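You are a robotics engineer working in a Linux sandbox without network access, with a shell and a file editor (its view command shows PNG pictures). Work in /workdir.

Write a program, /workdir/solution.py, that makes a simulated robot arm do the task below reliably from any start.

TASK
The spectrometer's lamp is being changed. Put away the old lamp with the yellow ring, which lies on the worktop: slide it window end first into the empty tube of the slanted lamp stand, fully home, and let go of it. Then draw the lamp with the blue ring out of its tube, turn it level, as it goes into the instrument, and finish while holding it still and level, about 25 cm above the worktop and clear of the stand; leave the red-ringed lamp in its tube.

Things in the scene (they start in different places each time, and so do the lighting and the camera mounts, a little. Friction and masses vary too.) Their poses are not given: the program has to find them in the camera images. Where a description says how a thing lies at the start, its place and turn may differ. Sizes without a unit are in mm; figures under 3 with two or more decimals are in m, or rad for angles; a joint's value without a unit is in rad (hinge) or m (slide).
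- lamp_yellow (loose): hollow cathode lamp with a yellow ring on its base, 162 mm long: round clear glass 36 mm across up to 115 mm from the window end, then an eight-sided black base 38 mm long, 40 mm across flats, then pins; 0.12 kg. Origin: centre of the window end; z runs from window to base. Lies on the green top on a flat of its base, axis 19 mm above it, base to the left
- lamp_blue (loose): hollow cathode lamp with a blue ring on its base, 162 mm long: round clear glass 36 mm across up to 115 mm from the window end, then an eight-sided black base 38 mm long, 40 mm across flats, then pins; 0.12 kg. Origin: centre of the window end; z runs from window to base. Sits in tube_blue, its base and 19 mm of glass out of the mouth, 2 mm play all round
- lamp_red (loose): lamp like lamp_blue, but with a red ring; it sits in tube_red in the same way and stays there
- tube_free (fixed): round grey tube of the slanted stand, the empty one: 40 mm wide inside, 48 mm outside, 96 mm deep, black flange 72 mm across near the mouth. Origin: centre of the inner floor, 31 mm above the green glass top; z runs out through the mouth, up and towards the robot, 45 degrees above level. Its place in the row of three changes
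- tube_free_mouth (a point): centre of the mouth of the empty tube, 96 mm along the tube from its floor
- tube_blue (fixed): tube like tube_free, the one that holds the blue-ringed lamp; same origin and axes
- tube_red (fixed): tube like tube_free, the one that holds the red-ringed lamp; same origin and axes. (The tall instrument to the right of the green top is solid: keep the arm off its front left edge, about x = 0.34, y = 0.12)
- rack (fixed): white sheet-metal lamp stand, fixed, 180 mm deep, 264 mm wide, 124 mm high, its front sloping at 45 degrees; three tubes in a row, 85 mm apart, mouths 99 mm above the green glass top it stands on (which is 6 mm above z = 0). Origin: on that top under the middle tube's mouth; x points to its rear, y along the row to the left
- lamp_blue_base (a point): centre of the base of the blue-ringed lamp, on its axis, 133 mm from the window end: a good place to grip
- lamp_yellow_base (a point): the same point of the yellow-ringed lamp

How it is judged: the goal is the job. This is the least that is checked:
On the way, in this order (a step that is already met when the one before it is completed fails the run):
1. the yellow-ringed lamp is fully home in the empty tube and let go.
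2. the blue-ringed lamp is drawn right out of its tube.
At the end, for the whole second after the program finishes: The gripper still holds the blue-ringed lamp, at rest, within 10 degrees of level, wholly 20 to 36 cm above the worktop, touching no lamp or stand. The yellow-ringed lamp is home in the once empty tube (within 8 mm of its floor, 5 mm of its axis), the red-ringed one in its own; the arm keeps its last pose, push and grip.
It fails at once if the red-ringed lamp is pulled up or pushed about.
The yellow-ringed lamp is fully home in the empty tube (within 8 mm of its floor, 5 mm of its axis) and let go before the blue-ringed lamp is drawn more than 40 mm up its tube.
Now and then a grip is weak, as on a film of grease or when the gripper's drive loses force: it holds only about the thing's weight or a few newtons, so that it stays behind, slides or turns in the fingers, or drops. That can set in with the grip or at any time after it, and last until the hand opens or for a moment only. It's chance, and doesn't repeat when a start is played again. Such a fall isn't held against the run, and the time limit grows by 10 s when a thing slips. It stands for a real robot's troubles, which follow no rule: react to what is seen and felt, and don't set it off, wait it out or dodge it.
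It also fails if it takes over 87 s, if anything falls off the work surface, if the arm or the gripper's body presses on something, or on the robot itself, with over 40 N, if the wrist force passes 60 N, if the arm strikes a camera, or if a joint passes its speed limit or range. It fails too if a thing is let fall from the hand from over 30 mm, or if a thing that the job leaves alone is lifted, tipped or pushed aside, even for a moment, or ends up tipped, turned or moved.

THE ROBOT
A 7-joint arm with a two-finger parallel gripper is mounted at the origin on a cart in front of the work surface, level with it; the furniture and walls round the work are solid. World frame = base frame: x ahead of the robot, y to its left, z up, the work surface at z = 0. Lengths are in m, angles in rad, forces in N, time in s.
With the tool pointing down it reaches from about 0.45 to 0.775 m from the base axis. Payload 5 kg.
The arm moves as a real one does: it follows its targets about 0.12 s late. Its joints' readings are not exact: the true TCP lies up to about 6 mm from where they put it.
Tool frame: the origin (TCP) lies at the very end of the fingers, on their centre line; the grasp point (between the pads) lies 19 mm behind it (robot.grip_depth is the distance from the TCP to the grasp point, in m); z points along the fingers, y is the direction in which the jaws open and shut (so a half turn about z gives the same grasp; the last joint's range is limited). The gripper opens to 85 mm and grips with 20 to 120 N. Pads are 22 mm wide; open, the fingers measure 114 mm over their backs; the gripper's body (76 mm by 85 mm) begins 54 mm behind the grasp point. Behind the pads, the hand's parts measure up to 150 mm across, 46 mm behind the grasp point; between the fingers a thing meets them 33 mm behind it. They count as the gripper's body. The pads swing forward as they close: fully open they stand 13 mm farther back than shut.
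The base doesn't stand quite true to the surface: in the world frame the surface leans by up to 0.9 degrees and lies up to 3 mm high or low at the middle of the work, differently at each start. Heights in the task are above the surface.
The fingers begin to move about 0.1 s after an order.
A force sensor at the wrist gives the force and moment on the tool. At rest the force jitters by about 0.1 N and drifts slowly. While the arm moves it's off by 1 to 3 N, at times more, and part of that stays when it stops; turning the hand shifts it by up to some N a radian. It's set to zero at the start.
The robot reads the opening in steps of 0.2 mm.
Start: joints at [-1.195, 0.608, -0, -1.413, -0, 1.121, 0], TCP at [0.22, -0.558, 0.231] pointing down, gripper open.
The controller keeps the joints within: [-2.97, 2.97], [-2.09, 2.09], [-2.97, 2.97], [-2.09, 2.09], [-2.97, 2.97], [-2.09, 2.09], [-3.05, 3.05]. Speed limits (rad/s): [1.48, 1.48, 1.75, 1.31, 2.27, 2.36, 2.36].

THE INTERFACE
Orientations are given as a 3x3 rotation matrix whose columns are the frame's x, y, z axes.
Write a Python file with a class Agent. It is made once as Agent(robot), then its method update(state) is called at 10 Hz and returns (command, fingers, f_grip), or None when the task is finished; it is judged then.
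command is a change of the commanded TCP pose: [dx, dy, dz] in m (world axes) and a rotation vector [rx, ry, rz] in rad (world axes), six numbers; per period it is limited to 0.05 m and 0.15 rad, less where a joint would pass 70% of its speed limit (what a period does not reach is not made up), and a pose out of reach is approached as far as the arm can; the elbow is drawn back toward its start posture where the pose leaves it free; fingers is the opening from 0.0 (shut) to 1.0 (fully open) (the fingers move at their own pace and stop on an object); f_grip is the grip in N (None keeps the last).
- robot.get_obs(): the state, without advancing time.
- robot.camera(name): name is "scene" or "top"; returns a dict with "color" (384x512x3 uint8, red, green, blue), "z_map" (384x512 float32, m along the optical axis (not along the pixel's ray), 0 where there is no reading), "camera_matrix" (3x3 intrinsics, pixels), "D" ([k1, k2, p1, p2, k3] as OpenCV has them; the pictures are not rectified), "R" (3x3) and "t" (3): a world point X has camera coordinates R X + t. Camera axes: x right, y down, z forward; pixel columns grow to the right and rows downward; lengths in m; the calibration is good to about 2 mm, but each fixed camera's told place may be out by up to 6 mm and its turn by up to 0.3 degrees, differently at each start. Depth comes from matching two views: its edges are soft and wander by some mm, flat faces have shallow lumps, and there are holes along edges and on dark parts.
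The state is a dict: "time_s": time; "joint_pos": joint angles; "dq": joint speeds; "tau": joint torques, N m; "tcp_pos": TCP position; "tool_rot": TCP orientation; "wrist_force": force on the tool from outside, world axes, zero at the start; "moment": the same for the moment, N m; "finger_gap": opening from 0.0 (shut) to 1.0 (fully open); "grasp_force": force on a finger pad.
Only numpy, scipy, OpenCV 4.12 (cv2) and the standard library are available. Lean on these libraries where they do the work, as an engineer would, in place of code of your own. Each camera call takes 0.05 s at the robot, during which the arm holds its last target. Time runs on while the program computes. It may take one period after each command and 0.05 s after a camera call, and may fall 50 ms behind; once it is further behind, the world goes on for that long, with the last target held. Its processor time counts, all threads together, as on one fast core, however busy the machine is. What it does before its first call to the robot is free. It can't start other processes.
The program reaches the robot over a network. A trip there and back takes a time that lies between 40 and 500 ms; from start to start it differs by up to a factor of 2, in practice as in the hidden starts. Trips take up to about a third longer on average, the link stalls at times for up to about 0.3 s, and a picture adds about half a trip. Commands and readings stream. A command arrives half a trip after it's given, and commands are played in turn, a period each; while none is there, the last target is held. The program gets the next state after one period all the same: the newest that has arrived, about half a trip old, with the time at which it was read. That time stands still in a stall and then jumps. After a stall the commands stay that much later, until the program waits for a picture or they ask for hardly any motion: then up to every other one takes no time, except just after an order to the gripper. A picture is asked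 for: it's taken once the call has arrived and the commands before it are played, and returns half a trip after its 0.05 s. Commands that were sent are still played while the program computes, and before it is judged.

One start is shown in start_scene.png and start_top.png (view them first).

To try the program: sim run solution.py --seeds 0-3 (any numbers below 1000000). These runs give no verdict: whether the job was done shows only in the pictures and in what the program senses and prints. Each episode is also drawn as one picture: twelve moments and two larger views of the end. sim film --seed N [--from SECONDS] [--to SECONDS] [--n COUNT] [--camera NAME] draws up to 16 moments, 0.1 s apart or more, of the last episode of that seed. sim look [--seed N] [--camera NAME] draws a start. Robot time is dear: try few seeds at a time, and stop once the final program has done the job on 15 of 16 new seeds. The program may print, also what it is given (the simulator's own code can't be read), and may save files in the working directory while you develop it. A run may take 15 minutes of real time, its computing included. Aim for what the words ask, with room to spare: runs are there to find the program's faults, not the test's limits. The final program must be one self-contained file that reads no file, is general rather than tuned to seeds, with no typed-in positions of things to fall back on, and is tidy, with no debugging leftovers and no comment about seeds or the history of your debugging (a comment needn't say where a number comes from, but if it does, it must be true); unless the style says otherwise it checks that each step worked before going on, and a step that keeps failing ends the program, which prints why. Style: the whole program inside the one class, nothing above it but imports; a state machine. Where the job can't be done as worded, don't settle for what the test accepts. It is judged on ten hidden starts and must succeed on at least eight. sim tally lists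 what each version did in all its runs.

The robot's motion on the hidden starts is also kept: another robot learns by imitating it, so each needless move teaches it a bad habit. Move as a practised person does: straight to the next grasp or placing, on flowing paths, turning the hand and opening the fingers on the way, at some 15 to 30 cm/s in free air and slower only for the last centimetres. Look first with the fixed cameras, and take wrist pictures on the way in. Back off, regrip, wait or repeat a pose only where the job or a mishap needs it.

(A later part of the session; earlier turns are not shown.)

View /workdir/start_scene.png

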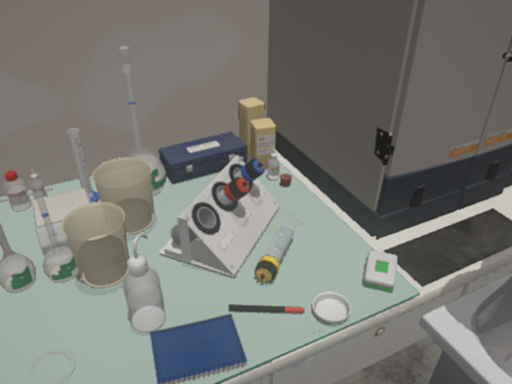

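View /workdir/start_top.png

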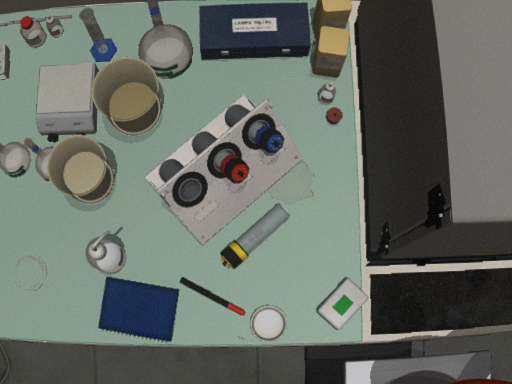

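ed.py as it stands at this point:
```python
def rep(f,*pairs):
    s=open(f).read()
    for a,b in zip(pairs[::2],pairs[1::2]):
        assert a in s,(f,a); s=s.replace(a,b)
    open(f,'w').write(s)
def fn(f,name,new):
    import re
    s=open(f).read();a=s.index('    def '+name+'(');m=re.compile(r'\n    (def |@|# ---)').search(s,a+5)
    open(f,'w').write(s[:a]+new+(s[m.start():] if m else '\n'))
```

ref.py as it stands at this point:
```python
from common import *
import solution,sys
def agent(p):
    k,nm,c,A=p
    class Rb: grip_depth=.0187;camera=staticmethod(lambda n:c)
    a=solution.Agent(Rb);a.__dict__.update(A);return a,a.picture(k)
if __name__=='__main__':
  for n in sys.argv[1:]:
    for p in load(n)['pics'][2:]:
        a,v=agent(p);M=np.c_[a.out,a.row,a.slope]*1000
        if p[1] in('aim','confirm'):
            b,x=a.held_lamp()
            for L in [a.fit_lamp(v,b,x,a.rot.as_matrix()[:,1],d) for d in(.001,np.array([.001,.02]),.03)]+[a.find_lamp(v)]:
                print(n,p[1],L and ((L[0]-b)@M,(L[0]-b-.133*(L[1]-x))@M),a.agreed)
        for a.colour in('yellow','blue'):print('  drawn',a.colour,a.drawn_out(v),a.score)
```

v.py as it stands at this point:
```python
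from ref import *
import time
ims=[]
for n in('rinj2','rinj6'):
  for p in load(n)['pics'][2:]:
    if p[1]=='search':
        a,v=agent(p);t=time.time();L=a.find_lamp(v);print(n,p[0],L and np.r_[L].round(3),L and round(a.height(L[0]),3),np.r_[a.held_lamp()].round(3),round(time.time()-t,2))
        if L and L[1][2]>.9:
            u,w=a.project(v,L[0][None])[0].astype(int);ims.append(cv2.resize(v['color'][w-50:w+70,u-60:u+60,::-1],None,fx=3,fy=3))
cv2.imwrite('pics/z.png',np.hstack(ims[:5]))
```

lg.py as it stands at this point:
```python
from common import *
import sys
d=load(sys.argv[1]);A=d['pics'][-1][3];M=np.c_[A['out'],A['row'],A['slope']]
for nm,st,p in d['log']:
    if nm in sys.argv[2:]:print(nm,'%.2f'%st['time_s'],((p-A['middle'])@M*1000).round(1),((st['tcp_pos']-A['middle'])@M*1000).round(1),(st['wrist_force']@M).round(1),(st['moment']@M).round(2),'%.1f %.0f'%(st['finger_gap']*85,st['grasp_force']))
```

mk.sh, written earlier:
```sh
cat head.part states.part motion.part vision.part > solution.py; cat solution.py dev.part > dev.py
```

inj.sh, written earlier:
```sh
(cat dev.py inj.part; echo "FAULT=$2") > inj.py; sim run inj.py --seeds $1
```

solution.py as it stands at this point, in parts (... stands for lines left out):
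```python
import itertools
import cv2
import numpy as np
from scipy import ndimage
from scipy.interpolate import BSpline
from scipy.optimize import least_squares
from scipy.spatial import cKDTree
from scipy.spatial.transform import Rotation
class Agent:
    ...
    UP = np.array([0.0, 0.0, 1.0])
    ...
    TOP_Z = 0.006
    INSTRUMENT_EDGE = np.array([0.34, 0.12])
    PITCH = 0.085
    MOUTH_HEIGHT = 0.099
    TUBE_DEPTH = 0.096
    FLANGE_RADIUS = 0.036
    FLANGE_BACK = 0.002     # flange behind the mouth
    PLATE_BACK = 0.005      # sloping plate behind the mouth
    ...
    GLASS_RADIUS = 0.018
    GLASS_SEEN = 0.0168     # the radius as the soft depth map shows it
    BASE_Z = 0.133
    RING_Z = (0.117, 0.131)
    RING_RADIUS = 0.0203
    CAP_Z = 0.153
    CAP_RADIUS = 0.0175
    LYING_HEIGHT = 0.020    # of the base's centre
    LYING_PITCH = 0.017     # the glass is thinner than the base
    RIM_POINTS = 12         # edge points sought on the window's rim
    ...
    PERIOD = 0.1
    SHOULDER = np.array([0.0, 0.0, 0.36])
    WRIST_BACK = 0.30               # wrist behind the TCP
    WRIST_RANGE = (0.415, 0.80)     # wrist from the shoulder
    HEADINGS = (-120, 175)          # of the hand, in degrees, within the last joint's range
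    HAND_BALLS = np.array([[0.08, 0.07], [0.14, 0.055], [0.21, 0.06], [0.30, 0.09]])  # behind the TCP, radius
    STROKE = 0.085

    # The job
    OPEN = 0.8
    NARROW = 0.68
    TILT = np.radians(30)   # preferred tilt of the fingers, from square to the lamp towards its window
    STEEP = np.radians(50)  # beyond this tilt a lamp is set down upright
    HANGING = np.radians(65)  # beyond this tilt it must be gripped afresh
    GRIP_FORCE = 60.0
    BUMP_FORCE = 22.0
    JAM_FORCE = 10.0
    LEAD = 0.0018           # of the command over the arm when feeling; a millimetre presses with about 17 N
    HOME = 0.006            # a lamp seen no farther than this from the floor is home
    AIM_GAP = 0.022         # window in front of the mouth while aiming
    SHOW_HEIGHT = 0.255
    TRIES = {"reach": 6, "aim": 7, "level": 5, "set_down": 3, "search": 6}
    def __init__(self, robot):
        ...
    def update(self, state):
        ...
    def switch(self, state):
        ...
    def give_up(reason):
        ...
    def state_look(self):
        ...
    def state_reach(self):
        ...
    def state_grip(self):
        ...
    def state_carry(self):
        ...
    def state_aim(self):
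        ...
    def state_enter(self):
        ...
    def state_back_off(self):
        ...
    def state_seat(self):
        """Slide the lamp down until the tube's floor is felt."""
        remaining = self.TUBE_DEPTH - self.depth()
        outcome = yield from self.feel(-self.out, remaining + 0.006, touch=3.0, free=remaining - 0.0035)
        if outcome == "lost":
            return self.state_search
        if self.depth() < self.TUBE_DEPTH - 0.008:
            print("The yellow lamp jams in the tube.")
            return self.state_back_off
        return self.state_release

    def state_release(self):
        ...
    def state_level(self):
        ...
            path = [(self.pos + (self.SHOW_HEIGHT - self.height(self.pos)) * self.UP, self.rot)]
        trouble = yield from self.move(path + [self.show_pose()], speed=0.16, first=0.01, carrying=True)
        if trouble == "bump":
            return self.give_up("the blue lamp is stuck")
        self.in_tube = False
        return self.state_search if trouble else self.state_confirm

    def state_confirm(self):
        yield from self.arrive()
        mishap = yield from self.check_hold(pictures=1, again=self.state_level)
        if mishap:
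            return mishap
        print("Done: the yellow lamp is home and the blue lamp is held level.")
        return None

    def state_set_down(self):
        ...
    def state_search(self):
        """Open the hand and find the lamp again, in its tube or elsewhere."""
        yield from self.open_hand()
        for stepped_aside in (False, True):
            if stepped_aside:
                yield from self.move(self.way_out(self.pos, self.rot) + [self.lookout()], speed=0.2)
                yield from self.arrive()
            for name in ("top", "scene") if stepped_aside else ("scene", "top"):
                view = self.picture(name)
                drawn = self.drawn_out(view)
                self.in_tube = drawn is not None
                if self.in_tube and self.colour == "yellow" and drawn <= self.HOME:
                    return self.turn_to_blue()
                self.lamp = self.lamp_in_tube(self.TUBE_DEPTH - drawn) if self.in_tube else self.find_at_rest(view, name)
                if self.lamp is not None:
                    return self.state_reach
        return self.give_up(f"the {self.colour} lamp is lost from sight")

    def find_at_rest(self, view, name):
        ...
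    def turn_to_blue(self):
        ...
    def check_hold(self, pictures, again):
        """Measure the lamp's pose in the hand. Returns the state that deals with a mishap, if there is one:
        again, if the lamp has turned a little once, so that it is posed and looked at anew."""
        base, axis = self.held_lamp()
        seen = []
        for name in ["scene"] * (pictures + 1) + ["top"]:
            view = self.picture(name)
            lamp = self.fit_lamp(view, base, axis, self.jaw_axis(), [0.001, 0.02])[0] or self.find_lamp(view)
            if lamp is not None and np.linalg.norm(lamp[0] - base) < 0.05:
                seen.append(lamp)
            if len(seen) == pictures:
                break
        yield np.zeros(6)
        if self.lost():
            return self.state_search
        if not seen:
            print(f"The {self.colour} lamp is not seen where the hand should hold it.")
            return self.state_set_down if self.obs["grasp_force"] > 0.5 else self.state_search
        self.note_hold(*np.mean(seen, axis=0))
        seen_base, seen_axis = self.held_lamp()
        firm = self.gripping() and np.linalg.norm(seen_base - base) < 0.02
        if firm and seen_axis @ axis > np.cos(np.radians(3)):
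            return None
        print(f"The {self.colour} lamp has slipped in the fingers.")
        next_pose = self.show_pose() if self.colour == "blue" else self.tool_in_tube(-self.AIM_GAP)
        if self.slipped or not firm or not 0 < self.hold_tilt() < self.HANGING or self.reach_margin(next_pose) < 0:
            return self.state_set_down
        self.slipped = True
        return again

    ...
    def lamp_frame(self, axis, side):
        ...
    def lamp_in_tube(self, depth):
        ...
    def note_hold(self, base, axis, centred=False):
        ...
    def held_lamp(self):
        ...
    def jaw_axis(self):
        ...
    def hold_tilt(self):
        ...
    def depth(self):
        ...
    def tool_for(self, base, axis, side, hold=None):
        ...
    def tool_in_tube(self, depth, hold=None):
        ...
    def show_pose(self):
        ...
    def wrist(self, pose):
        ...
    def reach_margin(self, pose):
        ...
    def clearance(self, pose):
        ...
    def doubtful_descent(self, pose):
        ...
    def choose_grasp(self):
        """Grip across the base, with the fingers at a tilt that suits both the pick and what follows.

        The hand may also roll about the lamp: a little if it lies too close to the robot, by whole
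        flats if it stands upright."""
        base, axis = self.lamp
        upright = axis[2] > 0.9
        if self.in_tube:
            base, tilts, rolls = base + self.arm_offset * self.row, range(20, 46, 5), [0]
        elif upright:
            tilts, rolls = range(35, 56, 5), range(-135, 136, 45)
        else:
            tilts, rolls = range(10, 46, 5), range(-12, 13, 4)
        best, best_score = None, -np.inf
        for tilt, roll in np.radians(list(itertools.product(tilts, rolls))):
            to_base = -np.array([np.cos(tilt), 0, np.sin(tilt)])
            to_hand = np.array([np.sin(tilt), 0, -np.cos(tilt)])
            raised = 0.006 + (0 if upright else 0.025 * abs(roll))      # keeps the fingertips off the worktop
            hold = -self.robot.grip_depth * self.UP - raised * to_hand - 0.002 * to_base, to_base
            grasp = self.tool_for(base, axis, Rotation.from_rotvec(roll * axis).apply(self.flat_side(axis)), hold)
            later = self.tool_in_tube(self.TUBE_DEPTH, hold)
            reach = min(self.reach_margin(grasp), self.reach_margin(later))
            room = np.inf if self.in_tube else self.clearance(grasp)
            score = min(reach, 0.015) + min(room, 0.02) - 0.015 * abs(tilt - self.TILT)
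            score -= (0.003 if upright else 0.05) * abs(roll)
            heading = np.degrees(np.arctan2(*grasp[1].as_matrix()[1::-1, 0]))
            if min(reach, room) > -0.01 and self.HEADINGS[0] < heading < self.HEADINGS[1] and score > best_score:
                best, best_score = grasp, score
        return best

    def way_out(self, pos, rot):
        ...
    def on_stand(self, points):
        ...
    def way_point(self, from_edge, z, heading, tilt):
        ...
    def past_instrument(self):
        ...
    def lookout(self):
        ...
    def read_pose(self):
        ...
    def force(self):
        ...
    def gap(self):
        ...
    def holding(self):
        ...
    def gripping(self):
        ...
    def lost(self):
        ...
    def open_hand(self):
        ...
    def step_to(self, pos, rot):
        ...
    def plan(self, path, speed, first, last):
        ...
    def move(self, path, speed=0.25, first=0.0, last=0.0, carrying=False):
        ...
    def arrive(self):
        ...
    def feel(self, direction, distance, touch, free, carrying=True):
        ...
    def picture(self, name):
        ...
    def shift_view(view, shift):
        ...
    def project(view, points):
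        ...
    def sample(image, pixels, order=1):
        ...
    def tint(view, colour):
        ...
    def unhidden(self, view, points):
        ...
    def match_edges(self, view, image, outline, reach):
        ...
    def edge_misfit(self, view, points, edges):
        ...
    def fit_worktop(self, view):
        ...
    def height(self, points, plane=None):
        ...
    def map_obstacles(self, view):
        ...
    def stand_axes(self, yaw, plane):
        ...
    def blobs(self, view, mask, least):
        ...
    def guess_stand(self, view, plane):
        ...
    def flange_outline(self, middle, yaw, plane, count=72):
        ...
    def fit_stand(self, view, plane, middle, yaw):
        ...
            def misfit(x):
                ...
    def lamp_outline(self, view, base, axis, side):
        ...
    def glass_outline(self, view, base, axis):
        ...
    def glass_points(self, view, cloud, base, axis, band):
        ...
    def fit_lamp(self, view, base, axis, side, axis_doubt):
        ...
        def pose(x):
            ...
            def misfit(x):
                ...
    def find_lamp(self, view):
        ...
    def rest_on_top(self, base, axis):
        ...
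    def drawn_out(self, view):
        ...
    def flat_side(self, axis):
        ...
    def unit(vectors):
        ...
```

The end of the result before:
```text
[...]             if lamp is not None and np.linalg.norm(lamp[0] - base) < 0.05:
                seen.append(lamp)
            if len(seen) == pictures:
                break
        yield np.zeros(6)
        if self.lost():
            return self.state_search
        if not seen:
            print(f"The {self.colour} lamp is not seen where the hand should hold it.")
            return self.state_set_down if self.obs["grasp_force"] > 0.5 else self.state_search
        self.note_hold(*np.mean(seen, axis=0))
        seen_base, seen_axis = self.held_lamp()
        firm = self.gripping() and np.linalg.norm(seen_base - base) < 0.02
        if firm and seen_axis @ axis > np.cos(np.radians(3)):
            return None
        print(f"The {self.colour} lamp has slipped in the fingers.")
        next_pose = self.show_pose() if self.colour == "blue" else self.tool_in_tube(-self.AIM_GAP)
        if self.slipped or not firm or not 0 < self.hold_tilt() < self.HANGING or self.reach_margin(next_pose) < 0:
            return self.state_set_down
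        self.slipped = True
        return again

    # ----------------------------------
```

```bash
cd /workdir; python3 - <<'E'
from ed import *
rep('states.part','remaining - 0.0035','remaining - 0.004','''                self.lamp = self.lamp_in_tube(self.TUBE_DEPTH - drawn) if self.in_tube else self.find_at_rest(view, name)
''','''                self.lamp = (self.lamp_in_tube(self.TUBE_DEPTH - drawn) if self.in_tube
                             else self.find_at_rest(view, name))
''','''    def state_confirm(self):
''','''    def state_confirm(self):
        """See that the blue lamp is level in the hand."""
''')
rep('head.part','    OPEN = 0.8\n    NARROW = 0.68\n','    OPEN = 0.8              # finger opening on the way to a lamp\n    NARROW = 0.68           # the same among clutter\n')
E
sh mk.sh; sh inj.sh 4 "('blue','level',14,.55)"
```

```text
seed 4: ran (26.69 s, 0.58 s of it while the program computed)
  peaks (forces smoothed over 0.04 s; joint_speed as a share of its limit): {'wrist_N': 28.9, 'joint_speed': 0.47}
  printed:
    r52178
     >1.1 reach [-1.2   0.61 -0.   -1.41  0.    1.12  0.  ] gap 0.0850 f 0 
     >7.8 grip [-1.46 -1.26  2.13 -1.58  0.62  0.94  1.56] gap 0.0680 f 0 
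     >8.5 carry [-1.46 -1.27  2.13 -1.58  0.63  0.94  1.55] gap 0.0388 f 61 tilt 30.0
     >11.4 aim [-1.83 -0.83  2.21 -1.38  0.61  1.48 -0.1 ] gap 0.0388 f 60 tilt 30.0
      hold [ 2.6  1.7 -3.4] [-0.  -0.   0.9]
     >12.9 enter [-1.89 -1.    2.12 -1.23  0.76  1.6  -0.27] gap 0.0388 f 60 tilt 30.9
     >14.6 seat [-1.89 -1.09  2.04 -1.17  0.87  1.63 -0.31] gap 0.0388 f 60 tilt 30.9
     >17.5 release [-2.03 -1.29  2.02 -0.9   1.01  1.66 -0.24] gap 0.0388 f 60 tilt 30.9
      drawn 0.0009999999999999905 depth 0.0933 off -0.0017
     >18.0 reach [-2.02 -1.3   2.01 -0.9   1.02  1.67 -0.25] gap 0.0532 f 0 tilt 30.9
     >21.2 grip [-2.23 -1.3   1.99 -0.94  0.97  1.65 -0.5 ] gap 0.0680 f 0 tilt 30.9
     >21.8 level [-2.24 -1.31  1.99 -0.93  0.98  1.66 -0.5 ] gap 0.0388 f 61 tilt 30.0
       inj 0.0388 60.5
    The blue lamp slipped out of the fingers.
     >23.8 search [-1.98 -1.01  1.86 -1.4   0.98  1.4  -0.68] gap 0.0467 f 0 tilt 30.0
      drawn None depth 0.0165 off -0.0017
     >24.3 reach [-1.92 -0.94  1.88 -1.51  1.13  1.12 -0.76] gap 0.0657 f 0 tilt 30.0
    Stopping: the blue lamp lies where the hand can't get at it.
     >24.3 None [-1.92 -0.94  1.88 -1.51  1.13  1.12 -0.76] gap 0.0657 f 0 tilt 30.0
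seed 4 drawn, picture: /workdir/pics/film_37_4.png
1 run
```

View /workdir/pics/film_37_4.png

```bash
cd /workdir; cp data/r52178.pkl data/rdropb.pkl; sed -i 's/x/x/' v.py; cat > v.py <<'E'
from ref import *
a,v=agent(load('rdropb')['pics'][-1]);b,x=a.find_lamp(v);print(b,x,a.height(b),a.on_stand(b))
E
python3 v.py; python3 lg.py rdropb seat release | tail -14
```

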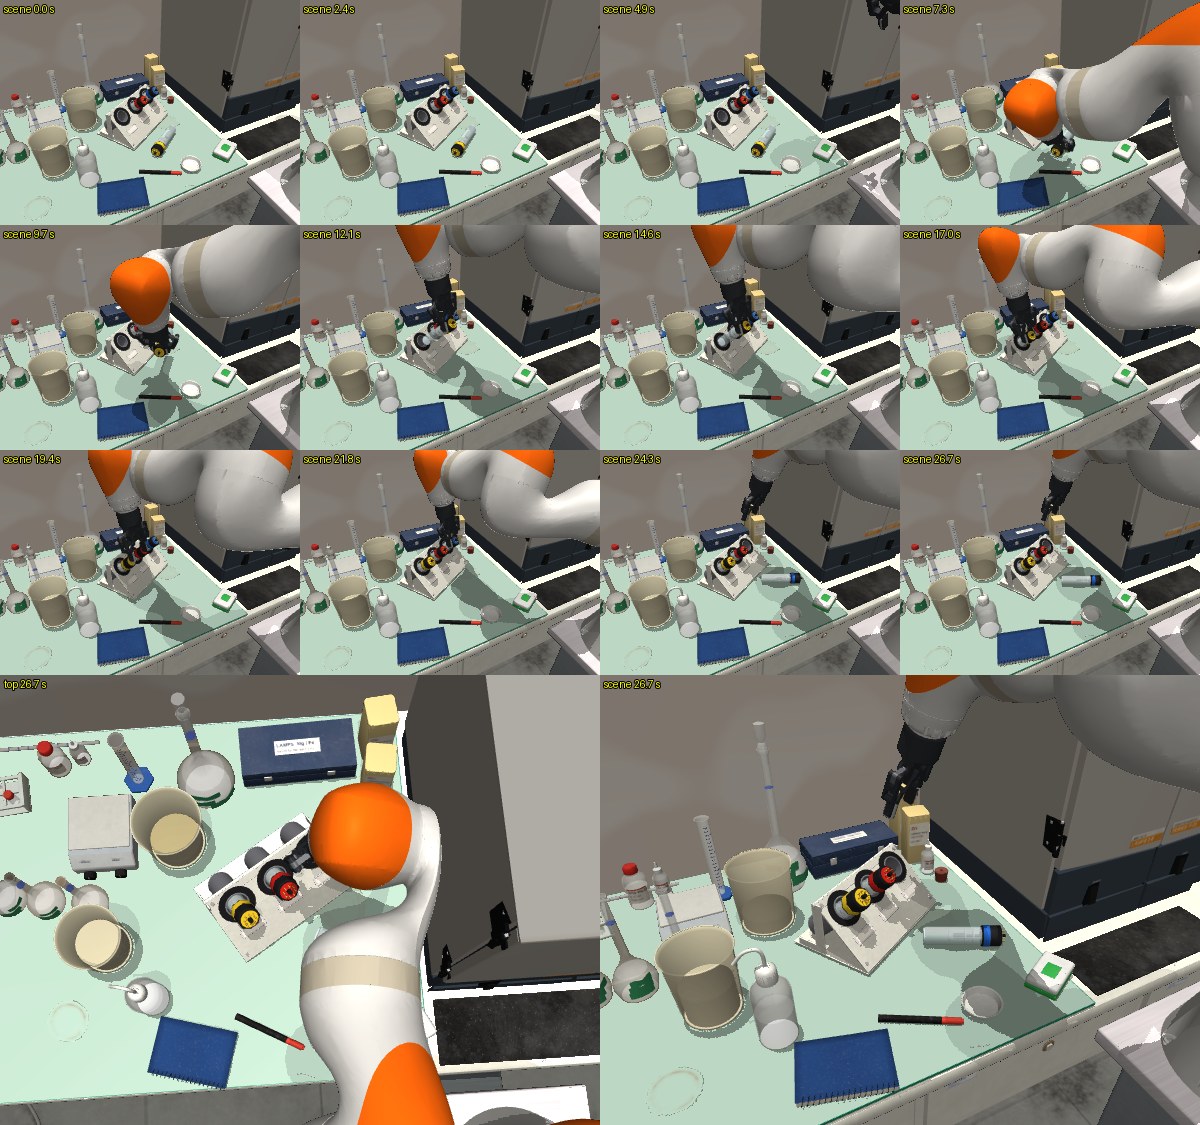

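```text
[0.398  0.2034 0.0293] [-0.4699 -0.8824  0.0245] 0.019999999999999997 [ 0.1076 -0.075  -0.2193]
seat 16.62 [29.8 83.3 -6.6] [43.9 83.  -6.6] [-2.6 -6.2  1.7] [ 0.62 -0.21 -0.68] 38.8 60
seat 16.73 [29.2 83.3 -6.6] [38.1 83.  -6.7] [-3.  -5.3  1.2] [ 0.59 -0.26 -0.63] 38.8 60
seat 16.82 [29.2 83.3 -6.6] [34.7 83.  -6.7] [-2.4 -5.   1.5] [ 0.57 -0.25 -0.62] 38.8 60
seat 16.93 [29.2 83.3 -6.6] [32.5 83.  -6.7] [-2.2 -5.2  1.7] [ 0.59 -0.22 -0.64] 38.8 60
seat 17.03 [29.1 83.3 -6.6] [30.9 83.  -6.7] [-2.4 -5.4  1.8] [ 0.6  -0.22 -0.65] 38.8 60
seat 17.12 [28.1 83.3 -6.6] [29.9 83.  -6.7] [-2.1 -5.   1.3] [ 0.57 -0.22 -0.64] 38.8 60
seat 17.21 [27.6 83.3 -6.6] [29.4 83.  -6.7] [-2.3 -5.1  1.4] [ 0.58 -0.22 -0.63] 38.8 60
seat 17.32 [27.5 83.3 -6.6] [29.3 83.1 -6.7] [-0.4 -4.8  1.7] [ 0.51  0.1  -0.55] 38.8 60
seat 17.43 [29.7 83.3 -6.6] [29.3 83.1 -6.7] [ 0.4 -4.6  1.4] [ 0.5   0.23 -0.55] 38.8 60
release 17.52 [29.7 83.3 -6.6] [29.1 83.1 -6.7] [ 9.4 -4.7  2. ] [ 0.56  1.74 -0.71] 38.8 60
release 17.63 [29.7 83.3 -6.6] [28.9 83.1 -6.8] [22.6 -5.2  2.8] [ 0.59  3.9  -0.83] 38.8 61
release 17.70 [29.7 83.3 -6.6] [28.9 83.1 -6.8] [26.7 -5.   3.2] [ 0.6   4.57 -0.87] 38.8 61
release 17.83 [29.7 83.3 -6.6] [29.2 83.1 -6.8] [ 6.2 -4.7  2. ] [ 0.51  1.17 -0.65] 38.8 60
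release 17.93 [29.7 83.3 -6.6] [29.4 83.1 -6.6] [-2.1 -2.   2.4] [ 0.07 -0.36  0.01] 42.3 0
```

```bash
cd /workdir; python3 - <<'E'
from ed import *
rep('motion.part','''            tilts, rolls = range(10, 46, 5), range(-12, 13, 4)
''','''            tilts, rolls = range(10 if self.colour == "yellow" else -30, 46, 5), range(-12, 13, 4)
''','''            later = self.tool_in_tube(self.TUBE_DEPTH, hold)
            reach = min(self.reach_margin(grasp), self.reach_margin(later))
''','''            reach = self.reach_margin(grasp)
            if self.colour == "yellow":
                reach = min(reach, self.reach_margin(self.tool_in_tube(self.TUBE_DEPTH, hold)))
''')
rep('states.part','not 0 < self.hold_tilt() < self.HANGING','self.hold_tilt() > self.HANGING')
E
sh mk.sh; OMP_NUM_THREADS=1 python3 off.py s0 s1 | cut -c1-8 && sh inj.sh 4 "('blue','level',14,.55)" | grep -v '^ *>[0-9]\.\|^ *>1[0-9]\.'; tail -c +16900 solution.py | head -c 12500
```

```text
s0 17.5 
s0 17.5 
s1 17.5 
s1 17.5 
seed 4: ran (33.37 s, 1.0 s of it while the program computed)
  peaks (forces smoothed over 0.04 s; joint_speed as a share of its limit): {'wrist_N': 28.92, 'joint_speed': 0.47}
  printed:
    r52178
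      hold [ 2.6  1.7 -3.4] [-0.  -0.   0.9]
      drawn 0.0009999999999999905 depth 0.0933 off -0.0017
     >21.2 grip [-2.23 -1.3   1.99 -0.94  0.97  1.65 -0.5 ] gap 0.0680 f 0 tilt 30.9
     >21.8 level [-2.24 -1.31  1.99 -0.93  0.98  1.66 -0.5 ] gap 0.0388 f 61 tilt 30.0
       inj 0.0388 60.5
    The blue lamp slipped out of the fingers.
     >23.8 search [-1.98 -1.01  1.86 -1.4   0.98  1.4  -0.68] gap 0.0467 f 0 tilt 30.0
      drawn None depth 0.0165 off -0.0017
     >24.3 reach [-1.92 -0.94  1.88 -1.51  1.13  1.12 -0.76] gap 0.0657 f 0 tilt 30.0
     >28.1 grip [-1.97 -1.15  2.14 -1.77  1.01  1.21 -0.58] gap 0.0680 f 0 tilt 30.0
     >28.8 level [-1.98 -1.14  2.15 -1.77  1.    1.2  -0.57] gap 0.0386 f 64 tilt -15.0
     >30.9 confirm [-1.96 -0.88  1.95 -1.51  0.69  1.56 -0.54] gap 0.0386 f 62 tilt -15.0
      hold [-2.6 -0.   1.8] [ 0.4 -0.   0.4]
    Done: the yellow lamp is home and the blue lamp is held level.
     >31.9 None [-2.02 -0.94  1.95 -1.37  0.71  1.61 -0.62] gap 0.0386 f 62 tilt -14.4
seed 4 drawn, picture: /workdir/pics/film_38_4.png
1 run
lf.tool_in_tube(-self.AIM_GAP)
        if self.slipped or not firm or self.hold_tilt() > self.HANGING or self.reach_margin(next_pose) < 0:
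            return self.state_set_down
        self.slipped = True
        return again

    # ------------------------------------------------------------------ poses

    def lamp_frame(self, axis, side):
        side = self.unit(side - axis * (side @ axis))
        return Rotation.from_matrix(np.c_[np.cross(side, axis), side, axis])

    def lamp_in_tube(self, depth):
        """The lamp's pose with its window that deep in its tube."""
        return self.mouths[self.colour] + (self.BASE_Z - depth) * self.out, self.out

    def note_hold(self, base, axis, centred=False):
        """Record the lamp's pose in the tool frame; closing jaws will have centred it."""
        base, axis = self.rot.inv().apply([base - self.pos, axis]) * [1, not centred, 1]
        self.hold = base, self.unit(axis)

    def held_lamp(self):
        return self.pos + self.rot.apply(self.hold[0]), self.rot.apply(self.hold[1])

    def jaw_axis(self):
        return self.rot.as_matrix()[:, 1]

    def hold_tilt(self):
        """How far the fingers lean from square to the lamp towards pointing at its window."""
        return np.arctan2(-self.hold[1][2], -self.hold[1][0])

    def depth(self):
        """How deep the held lamp's window is in its tube."""
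        return self.BASE_Z - (self.held_lamp()[0] - self.mouths[self.colour]) @ self.out

    def tool_for(self, base, axis, side, hold=None):
        """The tool pose that gives the lamp this pose, with the jaws along side."""
        hold = hold or self.hold
        rot = self.lamp_frame(axis, side) * self.lamp_frame(hold[1], np.array([0.0, 1.0, 0.0])).inv()
        return base - rot.apply(hold[0]), rot

    def tool_in_tube(self, depth, hold=None):
        return self.tool_for(*self.lamp_in_tube(depth), -self.row, hold)

    def show_pose(self):
        """The tool pose with the lamp level in front of its tube, as near as the arm can fold,
        and moved along the row if the wrist would come close to the instrument."""
        front = self.unit(self.out * [1, 1, 0])
        for aside, ahead in itertools.product(np.arange(0, 0.2, 0.02), np.arange(0.14, -0.03, -0.02)):
            base = self.mouths["blue"] + ahead * front + aside * self.row
            base[2] += self.SHOW_HEIGHT - self.height(base)
            pose = self.tool_for(base, front, -self.row)
            if self.reach_margin(pose) > 0.02 and self.wrist(pose)[1] > self.INSTRUMENT_EDGE[1] + 0.14:
                break
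        return pose

    def wrist(self, pose):
        return pose[0] - self.WRIST_BACK * pose[1].apply(self.UP)

    def reach_margin(self, pose):
        span = np.linalg.norm(self.wrist(pose) - self.SHOULDER)
        return min(span - self.WRIST_RANGE[0], self.WRIST_RANGE[1] - span)

    def clearance(self, pose):
        centres = pose[0] - self.HAND_BALLS[:, :1] * pose[1].apply(self.UP)
        return (self.obstacles.query(centres)[0] - self.HAND_BALLS[:, 1]).min()

    def doubtful_descent(self, pose):
        """How much of the way down to a grasp the open fingertips may not be free."""
        tips = pose[0] + pose[1].apply([[0, -0.037, -0.008], [0, 0.037, -0.008]])
        apart = np.linalg.norm(self.clutter[:, None, :2] - tips[:, :2], axis=2).min(1)
        under = self.clutter[apart < 0.018, 2]
        return np.clip(under.max() + 0.010 - tips[:, 2].min(), 0, 0.02) if len(under) > 8 else 0.0

    def choose_grasp(self):
        """Grip across the base, with the fingers at a tilt that suits both the pick and what follows.

        The hand may also roll about the lamp: a little if it lies too close to the robot, by whole
        flats if it stands upright."""
        base, axis = self.lamp
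        upright = axis[2] > 0.9
        if self.in_tube:
            base, tilts, rolls = base + self.arm_offset * self.row, range(20, 46, 5), [0]
        elif upright:
            tilts, rolls = range(35, 56, 5), range(-135, 136, 45)
        else:
            tilts, rolls = range(10 if self.colour == "yellow" else -30, 46, 5), range(-12, 13, 4)
        best, best_score = None, -np.inf
        for tilt, roll in np.radians(list(itertools.product(tilts, rolls))):
            to_base = -np.array([np.cos(tilt), 0, np.sin(tilt)])
            to_hand = np.array([np.sin(tilt), 0, -np.cos(tilt)])
            raised = 0.006 + (0 if upright else 0.025 * abs(roll))      # keeps the fingertips off the worktop
            hold = -self.robot.grip_depth * self.UP - raised * to_hand - 0.002 * to_base, to_base
            grasp = self.tool_for(base, axis, Rotation.from_rotvec(roll * axis).apply(self.flat_side(axis)), hold)
            reach = self.reach_margin(grasp)
            if self.colour == "yellow":
                reach = min(reach, self.reach_margin(self.tool_in_tube(self.TUBE_DEPTH, hold)))
            room = np.inf if self.in_tube else self.clearance(grasp)
            score = min(reach, 0.015) + min(room, 0.02) - 0.015 * abs(tilt - self.TILT)
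            score -= (0.003 if upright else 0.05) * abs(roll)
            heading = np.degrees(np.arctan2(*grasp[1].as_matrix()[1::-1, 0]))
            if min(reach, room) > -0.01 and self.HEADINGS[0] < heading < self.HEADINGS[1] and score > best_score:
                best, best_score = grasp, score
        return best

    def way_out(self, pos, rot):
        """Way points that take open fingers clear: along the tubes at the stand, else backwards."""
        out, along, up = self.on_stand(pos)
        if abs(along) < 1.5 * self.PITCH and abs(up) < 0.03:
            lamp_out = self.on_stand(self.lamp[0])[0] if self.in_tube else self.BASE_Z - self.TUBE_DEPTH
            return [(pos + gain * self.out, rot) for gain in lamp_out - out + np.array([0.033, 0.068]) if gain > 0]
        beside_lamp = self.lamp is None or np.linalg.norm(pos - self.lamp[0]) < 0.05
        return [(pos - 0.15 * rot.apply(self.UP), rot)] if self.height(pos) < (0.16 if beside_lamp else 0.05) else []

    def on_stand(self, points):
        """Coordinates from the middle mouth: out of the tubes, along the row, up the slope."""
        return (points - self.middle) @ np.c_[self.out, self.row, self.slope]

    def way_point(self, from_edge, z, heading, tilt):
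        return np.r_[self.INSTRUMENT_EDGE + from_edge, z], Rotation.from_euler("ZYX", [heading, -tilt, 180], True)

    def past_instrument(self):
        """Way points in front of the instrument, high enough for the arm to fold that close.

        The wrist leads the fingers, which brings the elbow out leaning left, away from the instrument."""
        return [self.way_point([-0.125, -0.34], 0.58, -85, 28), self.way_point([-0.165, 0.11], 0.43, -78, 42)]

    def lookout(self):
        """A pose from which the arm hides little from the cameras and the elbow keeps its lean."""
        return self.way_point([-0.13, 0.28], 0.38, -30, 15)

    # ------------------------------------------------------------------ feeling and moving

    def read_pose(self):
        return np.array(self.obs["tcp_pos"]), Rotation.from_matrix(self.obs["tool_rot"])

    def force(self):
        return np.array(self.obs["wrist_force"])

    def gap(self):
        return self.obs["finger_gap"] * self.STROKE

    def holding(self):
        return 0.033 < self.gap() < 0.046

    def gripping(self):
        return self.holding() and self.obs["grasp_force"] > 0.3 * self.GRIP_FORCE

    def lost(self):
        if not self.holding():
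            print(f"The {self.colour} lamp slipped out of the fingers.")
        return not self.holding()

    def open_hand(self):
        self.fingers = self.OPEN
        deadline = self.obs["time_s"] + 2.0
        while self.gap() < 0.048 and self.obs["time_s"] < deadline:
            yield np.zeros(6)

    def step_to(self, pos, rot):
        command = np.r_[pos - self.pos, (rot * self.rot.inv()).as_rotvec()]
        self.pos, self.rot = pos, rot
        return command

    def plan(self, path, speed, first, last):
        """One pose a period along a curve that rounds the path's corners, slow over its first and last stretch."""
        nodes = np.array([np.r_[pos, (rot * self.rot.inv()).as_rotvec()] for pos, rot in [(self.pos, self.rot)] + path])
        degree = min(2, len(path))
        knots = np.r_[np.zeros(degree), np.linspace(0, 1, len(nodes) - degree + 1), np.ones(degree)]
        curve, share = BSpline(knots, nodes, degree), np.linspace(0, 1, 600)
        steps = np.diff(curve(share), axis=0)
        # A turn counts as the distance that takes as long, at 0.8 rad/s.
        length = np.maximum(np.linalg.norm(steps[:, :3], axis=1), np.linalg.norm(steps[:, 3:], axis=1) * speed / 0.8)
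        length += 1e-9
        gone = np.cumsum(length) - length / 2
        bend = np.linalg.norm(np.gradient(steps[:, :3] / length[:, None], axis=0), axis=1) / length
        pace = np.minimum(speed, np.sqrt(1 / (ndimage.maximum_filter1d(bend, 31) + 1e-6)))
        for distance, stretch in ((gone, first), (length.sum() - gone, last)):
            pace = np.minimum(pace, np.sqrt(np.minimum(distance, 0.0025 + np.maximum(distance - stretch, 0))))
        times = np.r_[0, np.cumsum(length / (pace + 1e-6))]
        ticks = np.linspace(0, times[-1], int(times[-1] / self.PERIOD) + 2)[1:]
        return [(node[:3], Rotation.from_rotvec(node[3:]) * self.rot) for node in curve(np.interp(ticks, times, share))]

    def move(self, path, speed=0.25, first=0.0, last=0.0, carrying=False):
        """Follow a path. Stops early with "bump", or with "lost" if a carried lamp leaves the fingers."""
        harmless = np.array([self.force(), self.tare])
        for pos, rot in self.plan(path, speed, first, last):
            if carrying and self.lost():
                return "lost"
            if np.linalg.norm(self.force() - harmless, axis=1).min() > self.BUMP_FORCE:
                for back in self.plan([self.read_pose()], speed, 0, 0):
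                    yield self.step_to(*back)
                return "bump"
            yield self.step_to(pos, rot)
        return None

    def arrive(self):
        """Wait for the arm to report the commanded pose, and make up what the controller left out."""
        goal = self.pos, self.rot
        for _ in range(2):
            deadline = self.obs["time_s"] + 1.5
            while self.obs["time_s"] < deadline:
                pos, rot = self.read_pose()
                if np.linalg.norm(pos - self.pos) < 0.002 and (rot * self.rot.inv()).magnitude() < 0.01:
                    return True
                yield np.zeros(6)
            self.pos, self.rot = self.read_pose()
            yield from self.move([goal], speed=0.05)
        return False

    def feel(self, direction, distance, touch, free, carrying=True):
        """Feel along a line: "touch" once the hand presses with that force, "lost" if a carried lamp slips out.

        Past the stretch known to be free, the command leads the arm's late reports by only a little,
        which bounds the force."""
        start, sent = self.pos, 0.0
        deadline = self.obs["time_s"] + 8.0
        while self.obs["time_s"] < deadline:
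            if carrying and self.lost():
                return "lost"
            push = (self.tare - self.force()) @ direction
            reached = (self.read_pose()[0] - start) @ direction
            if push > (touch if reached > free - 0.002 else self.JAM_FORCE):
                yield self.step_to(start + max(reached - 0.0004, sent - 0.015) * direction, self.rot)
                return "touch"
            if reached > distance - 0.001:
                break
            step = np.clip(min(sent / 3, (free - sent) / 2), 0.0015, 0.007)
            step = np.clip(min(distance, max(reached, free) + self.LEAD) - sent, 0, step)
            sent += step
            yield self.step_to(start + sent * direction, self.rot)
        return None

    # ------------------------------------------------------------------ pictures

    def picture(self, name):
        """Take a picture and add its points, in the frame that both cameras have been brought to."""
        view = dict(self.robot.camera(name))
        view["D"] = np.asarray(view["D"], float)
        if name not in self.rays:
            rows, cols = np.indices(view["z_map"].shape)
            pixels = np.dstack([cols, rows]).reshape(-1, 1, 2).astype(np.float32)
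            flat = cv2.undistortPoints(pixels, view["camera_matrix"], view[
```

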